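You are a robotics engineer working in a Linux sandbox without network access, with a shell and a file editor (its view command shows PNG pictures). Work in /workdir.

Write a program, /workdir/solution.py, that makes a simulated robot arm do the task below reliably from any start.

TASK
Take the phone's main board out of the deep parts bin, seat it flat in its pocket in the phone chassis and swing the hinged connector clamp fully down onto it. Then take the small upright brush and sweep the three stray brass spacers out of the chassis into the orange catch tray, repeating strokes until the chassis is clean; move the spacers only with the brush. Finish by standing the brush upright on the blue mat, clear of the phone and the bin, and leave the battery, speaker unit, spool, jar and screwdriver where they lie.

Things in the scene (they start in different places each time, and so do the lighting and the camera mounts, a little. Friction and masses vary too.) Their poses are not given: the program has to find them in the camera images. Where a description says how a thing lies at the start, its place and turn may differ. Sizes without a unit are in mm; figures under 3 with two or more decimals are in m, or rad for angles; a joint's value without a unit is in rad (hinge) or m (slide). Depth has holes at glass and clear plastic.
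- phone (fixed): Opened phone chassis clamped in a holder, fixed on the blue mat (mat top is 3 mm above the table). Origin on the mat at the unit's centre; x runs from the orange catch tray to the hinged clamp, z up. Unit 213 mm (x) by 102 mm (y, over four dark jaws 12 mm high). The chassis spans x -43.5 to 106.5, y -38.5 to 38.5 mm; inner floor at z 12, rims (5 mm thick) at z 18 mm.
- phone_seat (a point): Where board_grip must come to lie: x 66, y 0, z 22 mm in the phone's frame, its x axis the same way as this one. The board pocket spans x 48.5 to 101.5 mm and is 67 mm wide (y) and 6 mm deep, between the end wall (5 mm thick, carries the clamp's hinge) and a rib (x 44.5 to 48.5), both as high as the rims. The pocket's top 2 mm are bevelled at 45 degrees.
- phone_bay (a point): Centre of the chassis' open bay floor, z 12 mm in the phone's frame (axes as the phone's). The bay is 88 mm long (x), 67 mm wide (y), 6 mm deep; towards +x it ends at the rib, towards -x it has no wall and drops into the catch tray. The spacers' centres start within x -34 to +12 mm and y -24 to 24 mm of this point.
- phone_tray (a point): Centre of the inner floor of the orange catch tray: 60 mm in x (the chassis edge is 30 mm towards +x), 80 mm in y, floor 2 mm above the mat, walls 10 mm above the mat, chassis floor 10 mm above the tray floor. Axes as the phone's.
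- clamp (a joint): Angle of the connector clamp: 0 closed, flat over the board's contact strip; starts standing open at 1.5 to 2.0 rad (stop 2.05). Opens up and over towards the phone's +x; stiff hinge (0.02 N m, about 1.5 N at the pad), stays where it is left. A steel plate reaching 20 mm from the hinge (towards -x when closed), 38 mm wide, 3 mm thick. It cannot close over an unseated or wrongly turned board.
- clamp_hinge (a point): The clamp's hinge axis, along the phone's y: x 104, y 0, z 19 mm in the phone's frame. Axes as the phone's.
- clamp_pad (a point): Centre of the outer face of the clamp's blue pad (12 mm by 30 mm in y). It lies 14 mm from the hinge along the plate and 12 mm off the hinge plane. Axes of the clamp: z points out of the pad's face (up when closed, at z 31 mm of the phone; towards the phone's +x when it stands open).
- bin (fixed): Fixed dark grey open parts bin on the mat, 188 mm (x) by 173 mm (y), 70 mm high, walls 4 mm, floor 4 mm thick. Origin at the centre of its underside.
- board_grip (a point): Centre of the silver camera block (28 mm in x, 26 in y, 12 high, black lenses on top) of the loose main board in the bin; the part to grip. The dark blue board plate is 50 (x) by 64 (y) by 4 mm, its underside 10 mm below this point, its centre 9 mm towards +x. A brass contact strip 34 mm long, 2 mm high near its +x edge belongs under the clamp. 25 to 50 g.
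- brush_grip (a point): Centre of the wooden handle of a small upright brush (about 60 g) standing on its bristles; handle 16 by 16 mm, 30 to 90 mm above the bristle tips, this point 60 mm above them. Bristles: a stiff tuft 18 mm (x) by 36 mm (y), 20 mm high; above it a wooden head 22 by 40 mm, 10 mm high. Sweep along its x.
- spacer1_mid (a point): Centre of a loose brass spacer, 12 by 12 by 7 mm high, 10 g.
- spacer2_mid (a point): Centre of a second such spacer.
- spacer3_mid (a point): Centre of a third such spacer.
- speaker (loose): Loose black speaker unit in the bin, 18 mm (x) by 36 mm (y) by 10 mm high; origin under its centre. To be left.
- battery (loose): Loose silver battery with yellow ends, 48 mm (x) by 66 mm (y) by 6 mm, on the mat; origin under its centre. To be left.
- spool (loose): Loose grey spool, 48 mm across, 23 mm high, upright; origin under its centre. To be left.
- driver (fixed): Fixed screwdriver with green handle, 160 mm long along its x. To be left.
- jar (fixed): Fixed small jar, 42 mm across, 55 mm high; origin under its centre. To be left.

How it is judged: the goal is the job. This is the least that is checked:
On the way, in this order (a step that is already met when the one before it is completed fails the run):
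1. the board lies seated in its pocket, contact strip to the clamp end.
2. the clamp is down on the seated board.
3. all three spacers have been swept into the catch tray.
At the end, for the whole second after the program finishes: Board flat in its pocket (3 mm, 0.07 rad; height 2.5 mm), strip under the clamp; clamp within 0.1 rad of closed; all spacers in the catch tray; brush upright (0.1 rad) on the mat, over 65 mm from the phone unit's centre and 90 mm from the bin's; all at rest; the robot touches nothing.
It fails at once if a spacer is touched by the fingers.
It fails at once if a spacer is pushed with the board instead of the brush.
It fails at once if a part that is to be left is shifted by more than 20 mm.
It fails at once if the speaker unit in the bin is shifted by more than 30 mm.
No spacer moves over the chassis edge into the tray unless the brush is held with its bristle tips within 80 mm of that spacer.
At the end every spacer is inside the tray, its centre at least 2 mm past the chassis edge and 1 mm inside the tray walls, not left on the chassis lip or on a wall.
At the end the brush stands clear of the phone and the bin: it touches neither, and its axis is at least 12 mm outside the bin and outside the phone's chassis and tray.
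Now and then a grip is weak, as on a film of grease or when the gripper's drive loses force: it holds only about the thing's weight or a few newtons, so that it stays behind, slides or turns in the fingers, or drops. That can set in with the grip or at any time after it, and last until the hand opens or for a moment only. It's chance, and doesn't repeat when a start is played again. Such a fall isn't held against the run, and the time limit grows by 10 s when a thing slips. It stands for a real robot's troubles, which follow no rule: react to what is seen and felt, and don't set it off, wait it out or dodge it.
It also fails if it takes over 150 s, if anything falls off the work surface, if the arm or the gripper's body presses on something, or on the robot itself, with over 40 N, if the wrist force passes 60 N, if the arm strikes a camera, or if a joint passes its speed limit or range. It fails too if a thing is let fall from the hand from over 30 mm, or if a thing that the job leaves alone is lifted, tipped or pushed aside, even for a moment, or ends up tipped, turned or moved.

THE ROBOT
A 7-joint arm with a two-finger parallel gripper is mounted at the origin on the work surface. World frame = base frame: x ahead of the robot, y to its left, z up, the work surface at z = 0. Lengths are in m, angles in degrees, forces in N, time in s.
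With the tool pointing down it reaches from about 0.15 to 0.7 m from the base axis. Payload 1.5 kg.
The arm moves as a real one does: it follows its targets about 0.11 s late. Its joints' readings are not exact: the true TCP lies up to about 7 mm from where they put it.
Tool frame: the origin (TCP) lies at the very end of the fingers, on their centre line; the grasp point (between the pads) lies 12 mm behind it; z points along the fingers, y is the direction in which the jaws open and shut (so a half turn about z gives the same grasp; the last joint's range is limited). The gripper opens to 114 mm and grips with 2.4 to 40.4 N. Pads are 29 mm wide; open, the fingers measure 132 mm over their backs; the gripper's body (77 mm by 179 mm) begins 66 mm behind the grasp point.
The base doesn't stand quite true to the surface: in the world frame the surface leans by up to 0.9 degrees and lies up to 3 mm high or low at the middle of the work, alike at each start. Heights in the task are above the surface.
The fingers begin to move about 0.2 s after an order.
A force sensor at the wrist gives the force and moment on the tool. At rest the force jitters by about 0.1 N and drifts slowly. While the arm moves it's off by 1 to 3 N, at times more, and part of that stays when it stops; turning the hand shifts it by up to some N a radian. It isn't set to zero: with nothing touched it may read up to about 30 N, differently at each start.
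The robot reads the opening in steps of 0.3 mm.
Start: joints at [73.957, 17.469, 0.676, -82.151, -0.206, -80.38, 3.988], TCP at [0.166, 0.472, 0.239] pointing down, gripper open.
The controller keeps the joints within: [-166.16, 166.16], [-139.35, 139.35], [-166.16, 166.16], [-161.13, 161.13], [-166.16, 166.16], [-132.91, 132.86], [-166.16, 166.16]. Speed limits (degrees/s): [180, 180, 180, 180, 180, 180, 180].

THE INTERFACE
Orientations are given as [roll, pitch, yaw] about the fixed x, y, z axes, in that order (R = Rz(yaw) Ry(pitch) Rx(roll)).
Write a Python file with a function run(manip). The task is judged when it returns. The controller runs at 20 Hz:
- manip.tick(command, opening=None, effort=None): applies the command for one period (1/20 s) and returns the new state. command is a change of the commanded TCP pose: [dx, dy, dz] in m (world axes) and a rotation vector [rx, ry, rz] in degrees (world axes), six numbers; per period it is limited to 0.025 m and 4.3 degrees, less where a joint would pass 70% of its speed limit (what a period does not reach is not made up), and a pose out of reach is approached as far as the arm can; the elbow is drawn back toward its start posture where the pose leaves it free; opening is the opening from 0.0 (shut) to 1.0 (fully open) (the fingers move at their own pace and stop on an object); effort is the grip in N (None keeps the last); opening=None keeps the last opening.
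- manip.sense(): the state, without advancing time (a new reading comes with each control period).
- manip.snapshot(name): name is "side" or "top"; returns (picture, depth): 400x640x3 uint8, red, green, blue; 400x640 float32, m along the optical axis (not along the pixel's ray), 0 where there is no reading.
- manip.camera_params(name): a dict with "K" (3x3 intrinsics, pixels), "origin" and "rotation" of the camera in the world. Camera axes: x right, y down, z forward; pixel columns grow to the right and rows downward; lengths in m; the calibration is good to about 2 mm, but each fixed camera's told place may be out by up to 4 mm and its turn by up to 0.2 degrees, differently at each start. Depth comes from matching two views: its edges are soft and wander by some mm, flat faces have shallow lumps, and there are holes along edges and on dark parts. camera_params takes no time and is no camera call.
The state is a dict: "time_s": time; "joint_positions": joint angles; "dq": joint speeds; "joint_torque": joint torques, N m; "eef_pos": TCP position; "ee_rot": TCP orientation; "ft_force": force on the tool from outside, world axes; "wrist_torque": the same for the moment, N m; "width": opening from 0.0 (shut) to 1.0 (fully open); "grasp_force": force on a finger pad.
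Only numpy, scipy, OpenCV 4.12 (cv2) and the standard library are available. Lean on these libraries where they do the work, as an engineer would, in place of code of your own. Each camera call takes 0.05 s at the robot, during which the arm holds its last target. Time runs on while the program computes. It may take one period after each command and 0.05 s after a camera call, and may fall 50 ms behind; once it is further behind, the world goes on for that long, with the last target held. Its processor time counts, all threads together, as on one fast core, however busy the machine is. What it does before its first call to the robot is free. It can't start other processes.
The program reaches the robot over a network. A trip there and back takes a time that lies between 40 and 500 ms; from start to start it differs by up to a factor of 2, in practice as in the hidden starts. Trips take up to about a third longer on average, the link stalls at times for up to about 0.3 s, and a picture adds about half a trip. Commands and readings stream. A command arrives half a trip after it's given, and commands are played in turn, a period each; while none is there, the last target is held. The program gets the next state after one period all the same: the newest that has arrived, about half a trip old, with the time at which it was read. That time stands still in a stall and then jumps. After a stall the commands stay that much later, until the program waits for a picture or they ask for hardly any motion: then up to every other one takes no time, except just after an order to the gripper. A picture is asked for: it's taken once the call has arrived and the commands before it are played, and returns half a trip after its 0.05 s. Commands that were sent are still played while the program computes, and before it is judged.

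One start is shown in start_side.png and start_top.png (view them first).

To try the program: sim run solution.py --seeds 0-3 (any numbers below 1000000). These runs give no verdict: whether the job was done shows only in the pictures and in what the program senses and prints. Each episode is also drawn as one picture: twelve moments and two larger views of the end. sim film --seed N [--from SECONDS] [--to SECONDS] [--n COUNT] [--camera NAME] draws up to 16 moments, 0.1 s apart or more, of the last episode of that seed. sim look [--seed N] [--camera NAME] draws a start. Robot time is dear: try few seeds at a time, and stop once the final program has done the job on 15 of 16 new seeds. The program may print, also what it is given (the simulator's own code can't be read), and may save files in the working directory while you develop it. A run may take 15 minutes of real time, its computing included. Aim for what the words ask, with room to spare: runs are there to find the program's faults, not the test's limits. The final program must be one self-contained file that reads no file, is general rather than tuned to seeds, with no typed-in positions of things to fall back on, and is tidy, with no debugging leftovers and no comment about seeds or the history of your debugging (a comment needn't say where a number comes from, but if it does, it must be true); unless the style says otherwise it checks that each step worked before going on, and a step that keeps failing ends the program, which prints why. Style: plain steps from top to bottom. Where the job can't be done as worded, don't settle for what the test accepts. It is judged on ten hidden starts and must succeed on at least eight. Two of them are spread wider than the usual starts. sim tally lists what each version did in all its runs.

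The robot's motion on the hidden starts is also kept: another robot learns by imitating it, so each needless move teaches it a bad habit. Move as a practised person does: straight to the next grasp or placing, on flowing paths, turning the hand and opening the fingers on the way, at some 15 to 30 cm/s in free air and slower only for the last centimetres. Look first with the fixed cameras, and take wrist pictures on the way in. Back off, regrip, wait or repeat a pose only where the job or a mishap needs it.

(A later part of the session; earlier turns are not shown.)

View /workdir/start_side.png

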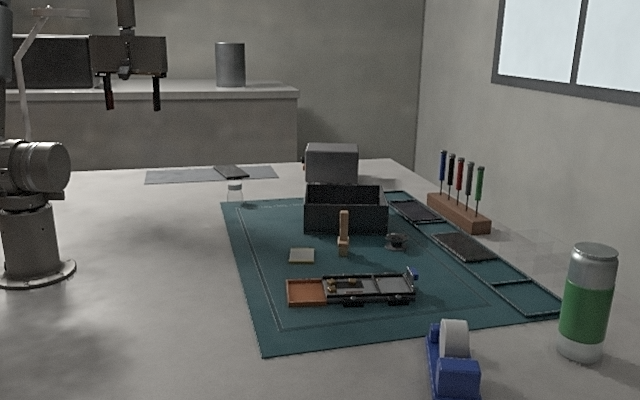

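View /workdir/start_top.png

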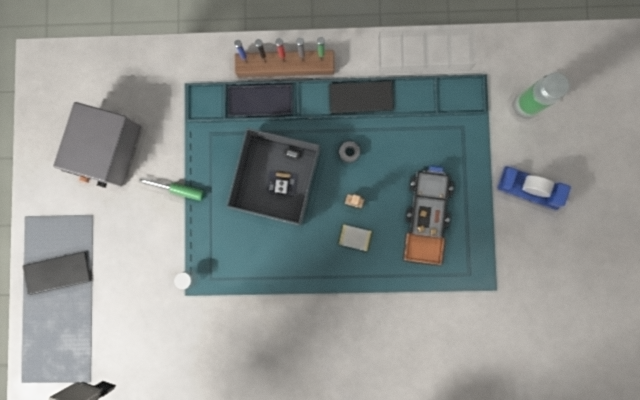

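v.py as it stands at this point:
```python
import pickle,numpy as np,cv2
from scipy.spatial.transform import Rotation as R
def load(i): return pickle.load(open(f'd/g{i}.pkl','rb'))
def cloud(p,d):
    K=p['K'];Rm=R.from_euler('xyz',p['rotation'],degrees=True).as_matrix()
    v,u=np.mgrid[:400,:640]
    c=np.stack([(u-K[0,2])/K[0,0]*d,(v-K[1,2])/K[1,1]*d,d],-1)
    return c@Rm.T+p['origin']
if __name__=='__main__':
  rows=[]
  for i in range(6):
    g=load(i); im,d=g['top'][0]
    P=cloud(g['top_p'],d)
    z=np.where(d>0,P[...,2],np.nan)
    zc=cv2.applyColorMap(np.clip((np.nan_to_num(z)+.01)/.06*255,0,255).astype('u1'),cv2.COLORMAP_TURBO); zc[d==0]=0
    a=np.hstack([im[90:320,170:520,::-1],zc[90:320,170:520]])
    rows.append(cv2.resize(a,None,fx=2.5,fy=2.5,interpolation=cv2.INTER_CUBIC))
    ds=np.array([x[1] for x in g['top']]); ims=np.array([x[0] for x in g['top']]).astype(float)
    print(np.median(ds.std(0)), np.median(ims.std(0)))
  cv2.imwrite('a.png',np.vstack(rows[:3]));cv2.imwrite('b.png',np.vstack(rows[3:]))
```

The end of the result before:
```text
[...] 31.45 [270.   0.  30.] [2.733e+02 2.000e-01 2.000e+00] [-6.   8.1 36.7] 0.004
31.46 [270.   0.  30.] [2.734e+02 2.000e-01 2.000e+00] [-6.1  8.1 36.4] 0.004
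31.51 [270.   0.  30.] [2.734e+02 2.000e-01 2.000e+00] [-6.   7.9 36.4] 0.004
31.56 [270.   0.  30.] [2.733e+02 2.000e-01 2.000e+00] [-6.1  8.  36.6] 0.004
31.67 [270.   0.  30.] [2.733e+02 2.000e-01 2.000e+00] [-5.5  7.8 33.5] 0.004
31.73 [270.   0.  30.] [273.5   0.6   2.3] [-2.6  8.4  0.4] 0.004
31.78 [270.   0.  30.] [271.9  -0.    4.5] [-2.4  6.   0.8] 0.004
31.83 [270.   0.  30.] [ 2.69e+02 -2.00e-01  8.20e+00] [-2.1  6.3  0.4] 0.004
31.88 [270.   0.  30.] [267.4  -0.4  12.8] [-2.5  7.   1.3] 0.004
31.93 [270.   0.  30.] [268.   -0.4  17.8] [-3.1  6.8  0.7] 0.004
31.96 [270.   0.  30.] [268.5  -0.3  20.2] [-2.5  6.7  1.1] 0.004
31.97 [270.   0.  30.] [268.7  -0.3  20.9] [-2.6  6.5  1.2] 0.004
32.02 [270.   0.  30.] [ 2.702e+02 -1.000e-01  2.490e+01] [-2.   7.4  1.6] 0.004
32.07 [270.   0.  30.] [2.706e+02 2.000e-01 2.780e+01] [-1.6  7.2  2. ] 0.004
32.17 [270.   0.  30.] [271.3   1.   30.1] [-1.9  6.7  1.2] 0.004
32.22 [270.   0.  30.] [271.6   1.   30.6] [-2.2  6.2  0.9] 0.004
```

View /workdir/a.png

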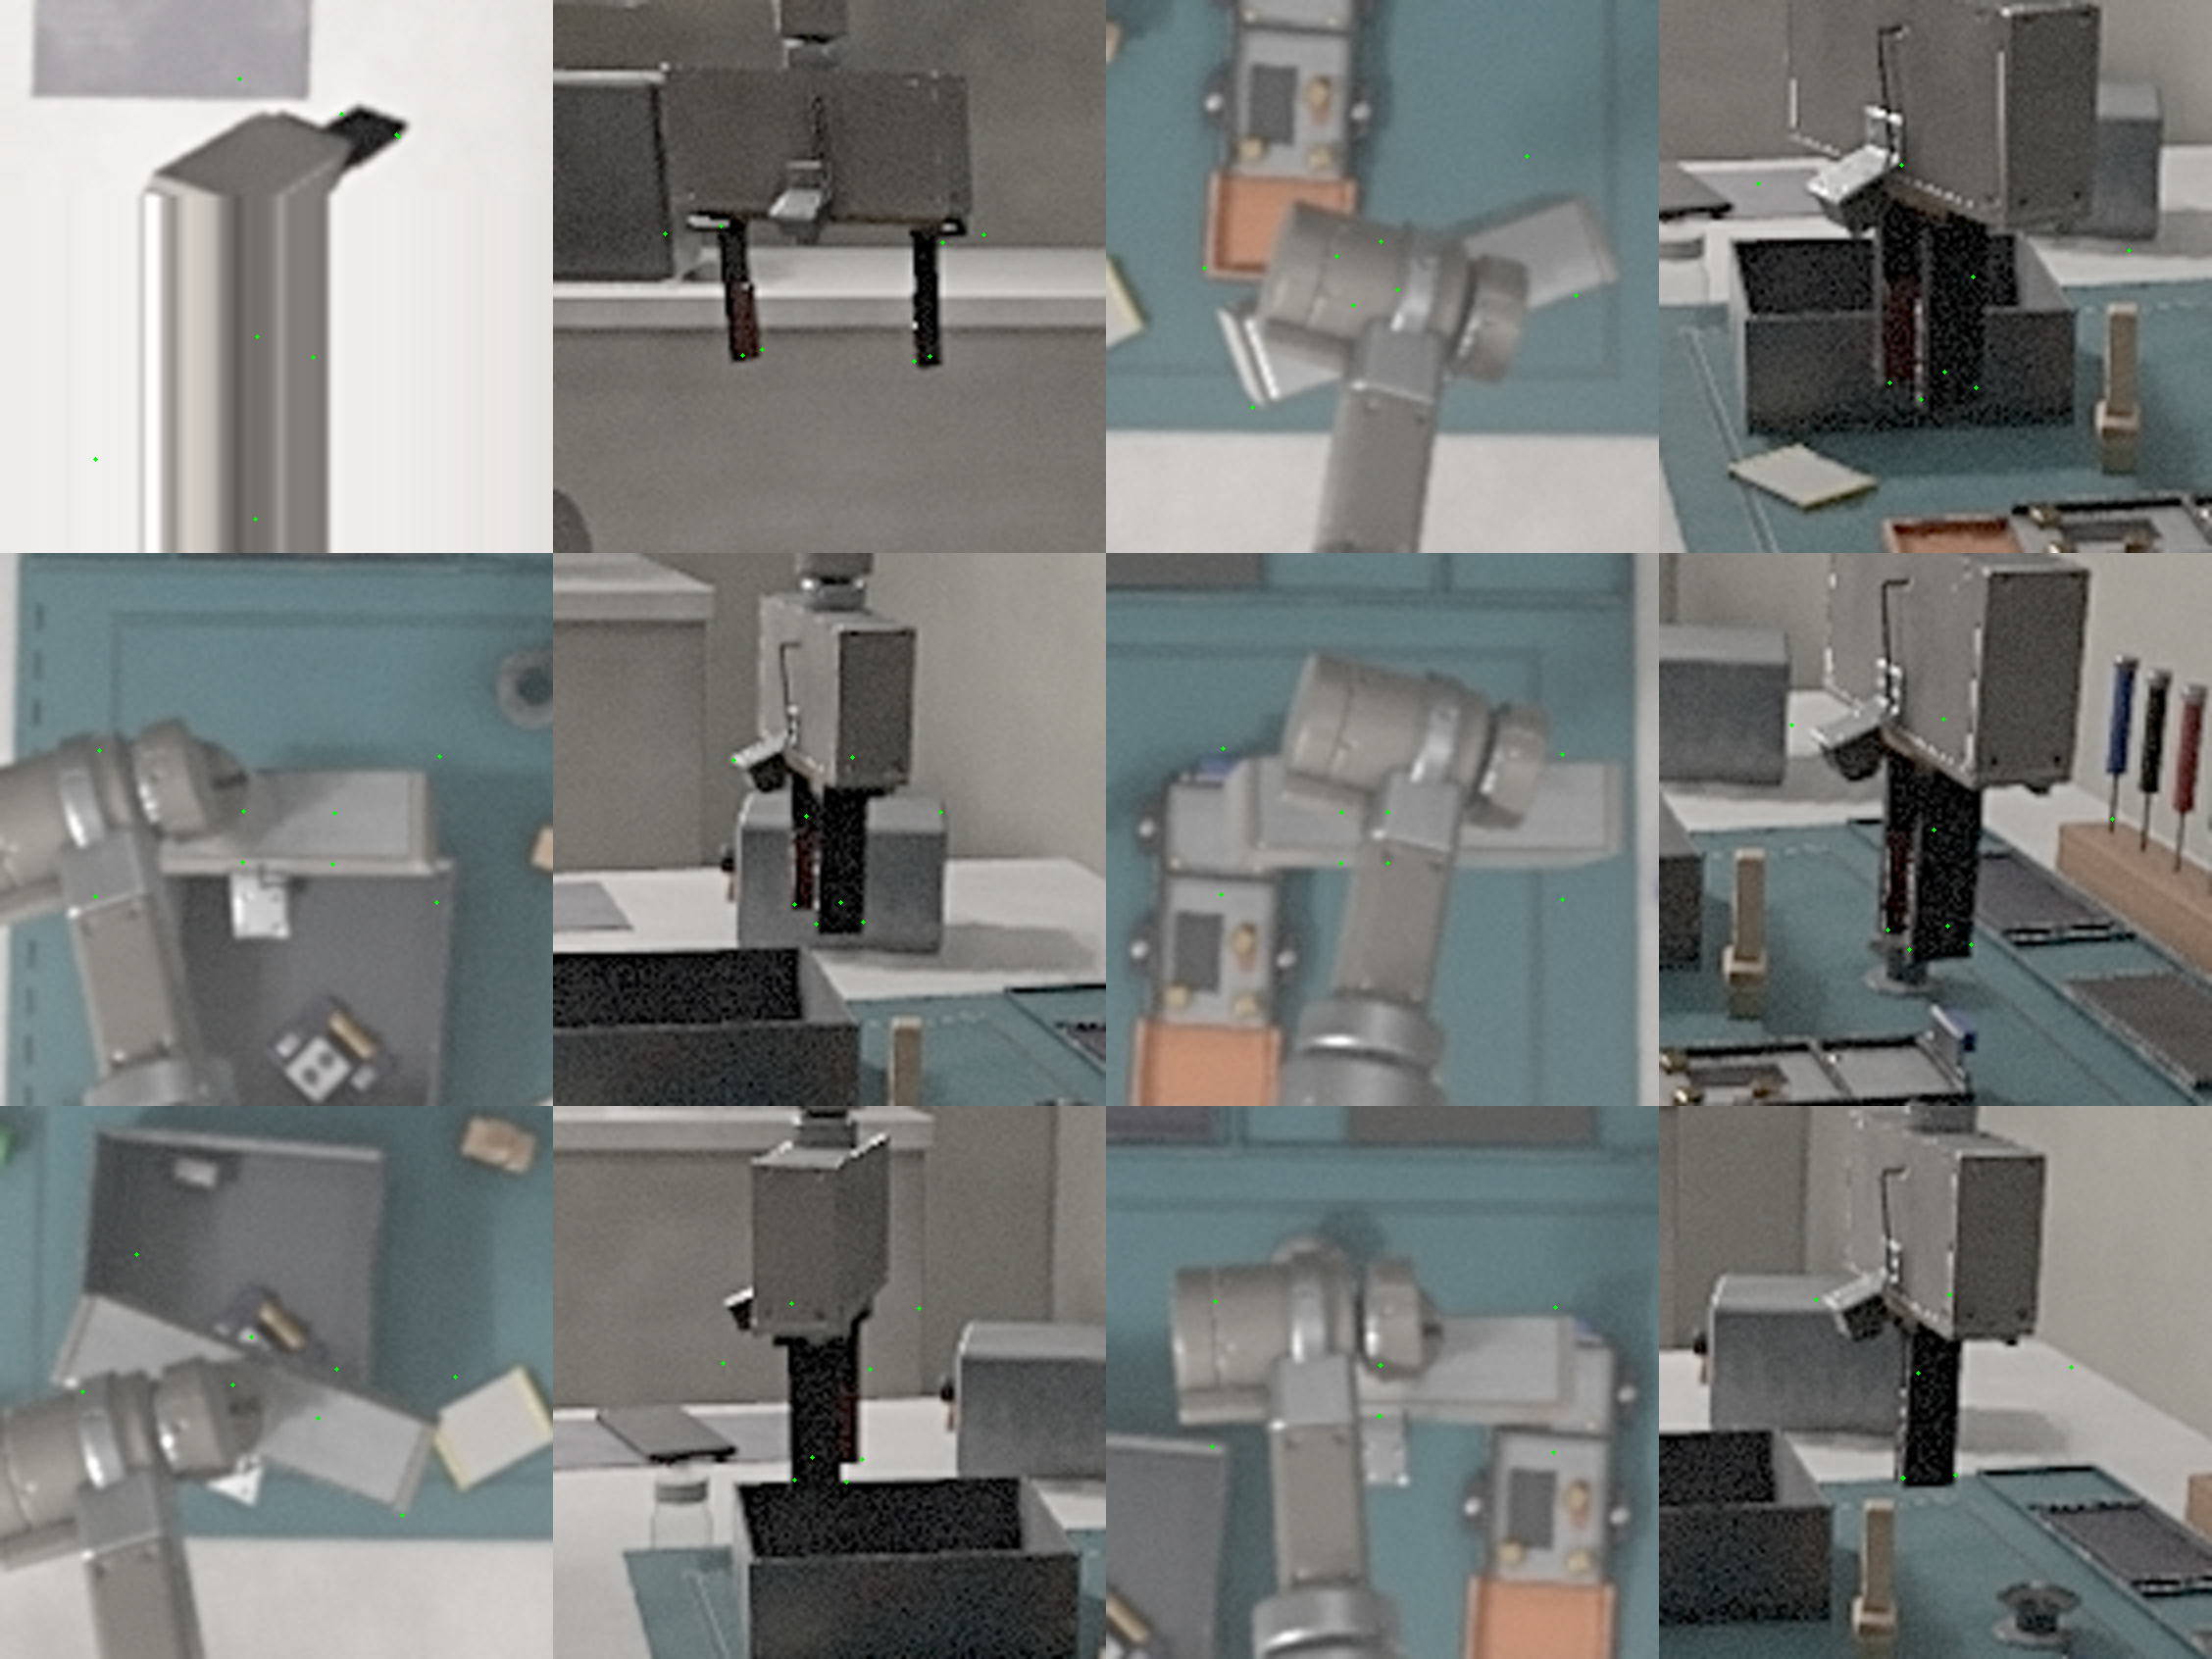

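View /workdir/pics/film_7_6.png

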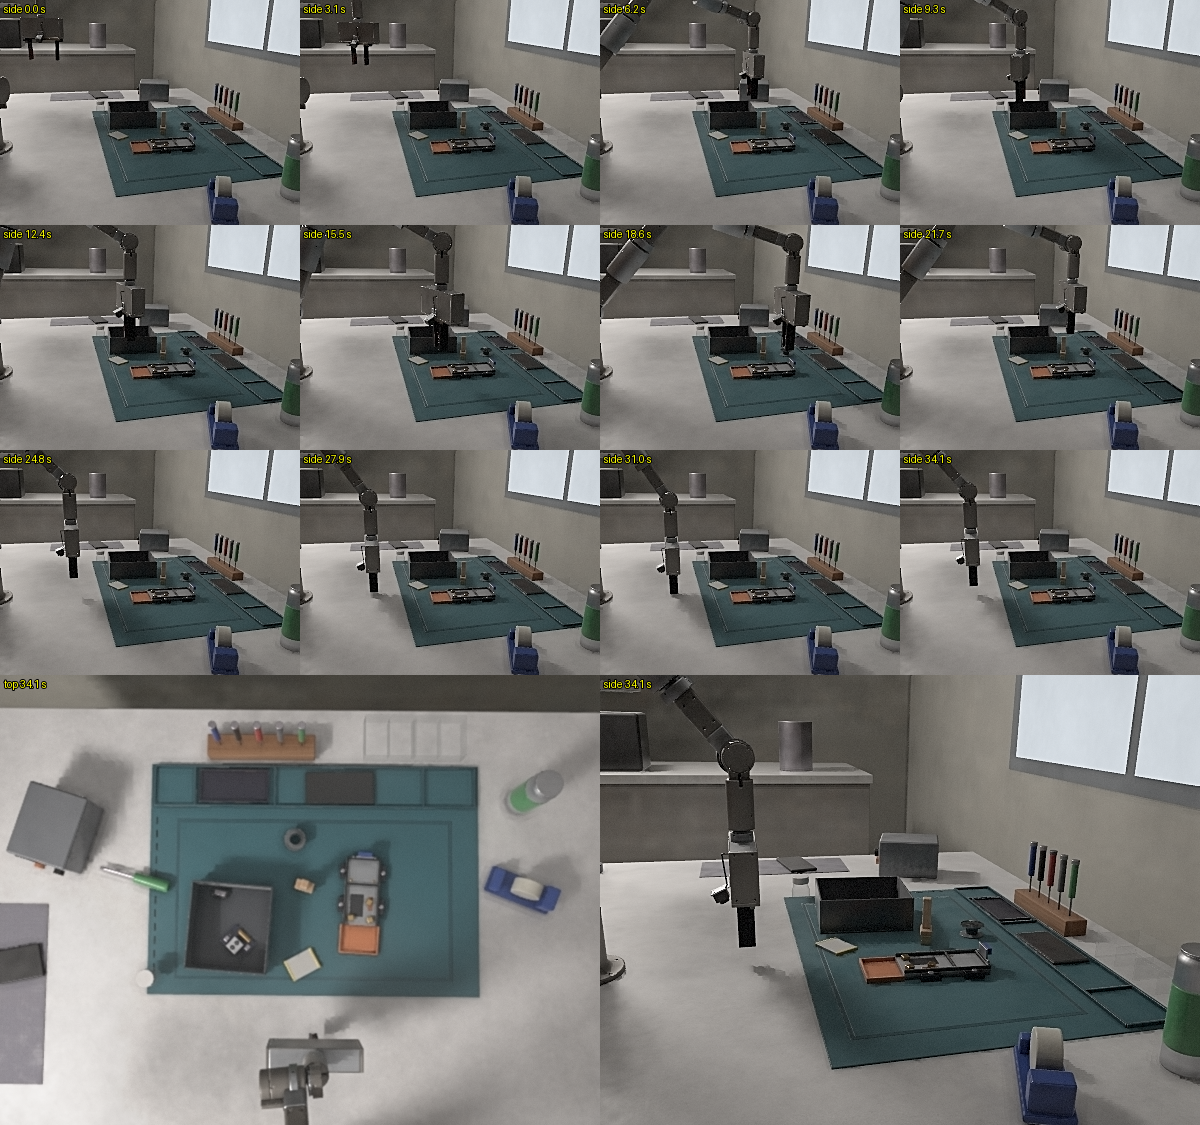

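```bash
cd /workdir; cat > per.py <<'E'
import itertools
import cv2
import numpy as np
from scipy.optimize import least_squares
from scipy.spatial.transform import Rotation
from scipy.special import expit
MM=1e-3
def surface(xy): return .003
class Frame:
    def __init__(s,p,r): s.p=np.asarray(p,float); s.r=r
    def __call__(s,mm): return s.p+s.r.apply(np.asarray(mm,float)*MM)
    def local(s,p): return s.r.inv().apply(p-s.p)/MM
    @property
    def yaw(s):
        x=s.r.apply([1,0,0]); return np.arctan2(x[1],x[0])
def flat(x,y,yaw,h=0): return Frame([x,y,surface((x,y))+h*MM],Rotation.from_euler('z',yaw))
def box(x0,x1,y0,y1,z0,z1): return np.array(list(itertools.product((x0,x1),(y0,y1),(z0,z1))),float)
def disc(x,y,r,z):
    a=np.arange(8)*np.pi/4; return np.c_[x+r*np.cos(a),y+r*np.sin(a),np.full(8,z)]
class View:
    def __init__(s,p,im,d):
        s.K=p['K'];s.o=np.asarray(p['origin']);s.R=Rotation.from_euler('xyz',p['rotation'],degrees=True).as_matrix()
        s.im=im.astype('f4');s.d=d
    def project(s,X):
        q=(X-s.o)@s.R@s.K.T; return q[...,:2]/q[...,2:]
    def rays(s,uv):
        uv=np.asarray(uv,float)
        return np.concatenate([uv,np.ones(uv.shape[:-1]+(1,))],-1)@np.linalg.inv(s.K).T@s.R.T
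    def on_plane(s,uv,h):
        r=s.rays(uv); return s.o+r*((.003+h*MM-s.o[2])/r[...,2:])
    def mask(s,pts):
        m=np.zeros(s.d.shape,'u1'); cv2.fillConvexPoly(m,cv2.convexHull(s.project(pts).round().astype('i4')),1); return m>0
    def rect(s,fr,x0,x1,y0,y1,z,res):
        a,b=np.meshgrid(np.arange(x0,x1+res/2,res),np.arange(y1,y0-res/2,-res))
        q=s.project(fr(np.c_[a.ravel(),b.ravel(),np.full(a.size,z)])).reshape(a.shape+(2,)).astype('f4')
        return cv2.remap(s.im,q,None,cv2.INTER_CUBIC)
def cover(outline,px,soft=.5):
    h=cv2.convexHull(outline.astype('f4'))[:,0]
    e=np.roll(h,-1,0)-h; n=np.c_[-e[:,1],e[:,0]]/np.linalg.norm(e,axis=1)[:,None]
    return expit((n@px.T-(n*h).sum(1)[:,None])/soft).prod(0)
def layers(view,model,fr,px):
    out={};free=np.ones(len(px),'f4')
    for name,pts in model[::-1]:
        c=cover(view.project(fr(pts)),px)*free; free=free-c; out[name]=out.get(name,0)+c
    return np.array(list(out.values())+[free]).T
MIX=np.array([[.33,.33,.33],[1,-1,0],[0,1,-1]]).T
def fit(view,model,place,x0,region,dbg=None):
    v,u=np.nonzero(region); px=np.c_[u,v].astype('f4'); col=view.im[v,u]@MIX
    def res(x):
        A=layers(view,model,place(x),px).astype(float)
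        c=np.linalg.solve(A.T@A+1e-3*np.eye(A.shape[1]),A.T@col)
        return (A@c-col).ravel()
    s=least_squares(res,x0,jac=lambda x:np.array([(res(x+d)-res(x-d))/.6 for d in .3*np.eye(len(x))]).T,loss='soft_l1',f_scale=8,max_nfev=12,ftol=1e-4)
    if dbg is not None:
        im=view.im.copy(); im[v,u]=(s.fun.reshape(-1,3)+col)@np.linalg.inv(MIX); dbg.append(im)
    return s.x,1-np.sum(s.fun**2)/np.sum((col-col.mean(0))**2)
E
cat > t1.py <<'E'
from per import *
from v import load
import pickle,time
PH=[('dark',box(-43.5,106.5,-38.5,38.5,0,18)),('floor',box(-43.5,44.5,-33.5,33.5,12,12)),('pocket',box(48.5,101.5,-33.5,33.5,12,12)),('tray',box(-106.5,-43.5,-43,43,0,10))]
BO=[('plate',box(-16,34,-32,32,0,4)),('strip',box(23,30,-17,17,4,6)),('block',box(-14,14,-13,13,4,16)),('lens',disc(-7,0,5,16)),('lens',disc(7,0,5,16))]
def views():
    for i in range(6):
        g=load(i); yield View(g['top_p'],*g['top'][0])
    g=pickle.load(open('d/e_6.pkl','rb')); yield View(g['top_p'],*g['shots'][0]['top'])
if __name__=='__main__':
  A=[];B=[]
  for V in views():
    r,g,b=cv2.GaussianBlur(V.im,(0,0),1).transpose(2,0,1)
    teal=(np.minimum(g,b)>1.15*r+3)&(abs(g-b)<.25*g)
    m=((r>1.35*g)&(g>1.1*b)).astype('u1')
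    mat=np.zeros_like(m); c=max(cv2.findContours(teal.astype('u1'),0,2)[0],key=cv2.contourArea); cv2.fillConvexPoly(mat,cv2.convexHull(c),1)
    c=max(cv2.findContours(m&mat,0,1)[0],key=cv2.contourArea)
    (x,y),(w,h),a=cv2.minAreaRect((V.on_plane(c[:,0],10)[:,:2]*1e3).astype('f4'))
    a=np.radians(a if w<h else a+90); a=(a+np.pi/2)%np.pi-np.pi/2
    pl=lambda p:flat(p[0]*MM,p[1]*MM,np.radians(p[2]))
    x0=[x+75*np.cos(a),y+75*np.sin(a),np.degrees(a)]
    t=time.time();p,q=fit(V,PH,pl,x0,V.mask(pl(x0)(box(-114,105,-48,48,10,10))));print(np.round(x0,1),p.round(1),q,time.time()-t)
    A.append(V.rect(pl(p),-120,130,-60,60,12,.25))
    # board
    best=[]
    for a in range(-60,61,10):
        px=np.mgrid[-16:17,-16:17][::-1].reshape(2,-1).T.astype('f4')
        f=flat(.5,0,np.radians(a),4);L=layers(V,BO,f,px+V.project(f([9,0,10])).astype('f4'))
        T=(L@np.array([[70,70,70],[170,170,175],[130,105,65],[35,35,48],[45,45,45]])).reshape(33,33,3).astype('f4')
        s=cv2.matchTemplate(V.im,T,cv2.TM_CCOEFF_NORMED)*mat[16:-16,16:-16]; _,mx,_,l=cv2.minMaxLoc(s); best.append((mx,a,l))
    mx,a,l=max(best); c=V.on_plane(np.add(l,16),14)*1e3
    pl=lambda p:flat(p[0]*MM,p[1]*MM,np.radians(p[2]),4)
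    x0=[c[0]-9*np.cos(np.radians(a)),c[1]-9*np.sin(np.radians(a)),a]
    p,q=fit(V,BO,pl,x0,V.mask(pl(x0)(box(-20,36,-20,20,4,16))));print('  ',mx,np.round(x0,1),p.round(1),q)
    B.append(V.rect(pl(p),-30,50,-60,60,6,.25))
  a=np.hstack([np.mean(A,0),np.mean(B,0)*1.5]).clip(0,255).astype('u1')
  a=cv2.resize(a,None,fx=1.5,fy=1.5)
  for k in range(0,250,10): cv2.line(a,(k*6,0),(k*6,12 if (k-120)%50 else 30),(255,255,0))
  for k in range(0,80,10): cv2.line(a,(1501+k*6,0),(1501+k*6,12 if k!=30 else 30),(255,255,0))
  cv2.imwrite('a.png',a[...,::-1])
  g=pickle.load(open('d/e_6.pkl','rb'));H=[]
  for sh in g['shots'][1:]:
    V=View(g['top_p'],*sh['top']);s=sh['s'];f=Frame(s['eef_pos'],Rotation.from_euler('xyz',s['ee_rot'],degrees=True))
    H.append(V.rect(f,-50,50,-110,110,-190,.25))
    q=V.project(f([0,65,-190])).round().astype(int);print('top h',V.o[2]+np.median(V.d[q[1]-2:q[1]+3,q[0]-2:q[0]+3])*V.rays(q)[2]-s['eef_pos'][2])
  cv2.imwrite('b.png',(np.hstack(H)*1.4).clip(0,255).astype('u1')[...,::-1])
E
python3 t1.py
```

View /workdir/a.png

View /workdir/b.png

```text
[ 550.4 -118.   -13.7] [ 550.4 -116.8  -13. ] 0.7507244392752436 0.03553414344787598
   0.8437305092811584 [621.1 193.8  40. ] [622.  193.3  35.9] 0.8237426313533965
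[571.3 122.2  11.4] [570.  121.9  11.3] 0.7105965073198484 0.03366255760192871
   0.8477156162261963 [ 581.3 -211.8  -20. ] [ 581.2 -212.2  -21.4] 0.8317161878443098
[ 545.7 -166.6  -11.2] [ 544.6 -166.1  -10.9] 0.759559197756461 0.03448987007141113
   0.8589796423912048 [616.4 174.6 -10. ] [616.1 173.5 -11.9] 0.8742827276406577
[553.9 159.6   1.4] [553.5 160.6   1.2] 0.7495995586421538 0.03710031509399414
   0.8077651262283325 [ 447.4 -109.1  -10. ] [ 448.6 -109.6   -7.1] 0.7690705997575089
[ 543.  -191.2  -11.3] [ 541.9 -191.1  -11.5] 0.7550866562779289 0.03254365921020508
   0.8249136209487915 [495.3 167.3 -10. ] [494.9 166.7  -7.1] 0.8177988287981265
[548.1 180.8  -6. ] [548.2 182.6  -5.9] 0.7745511271368521 0.033949851989746094
   0.807309091091156 [ 560.  -237.8  -10. ] [ 559.4 -236.8  -15.6] 0.7813885600101064
[ 560.2 -107.4   -3.5] [ 560.3 -106.8   -3.1] 0.7635141730935989 0.02159428596496582
   0.7878097295761108 [470.1 172.4 -40. ] [469.9 171.7 -43. ] 0.8010116174392122
top h 0.17872674474294725
top h 0.18331151709030802
top h 0.18285615105779907
top h 0.1811606434463225
top h 0.18103739200730828
```

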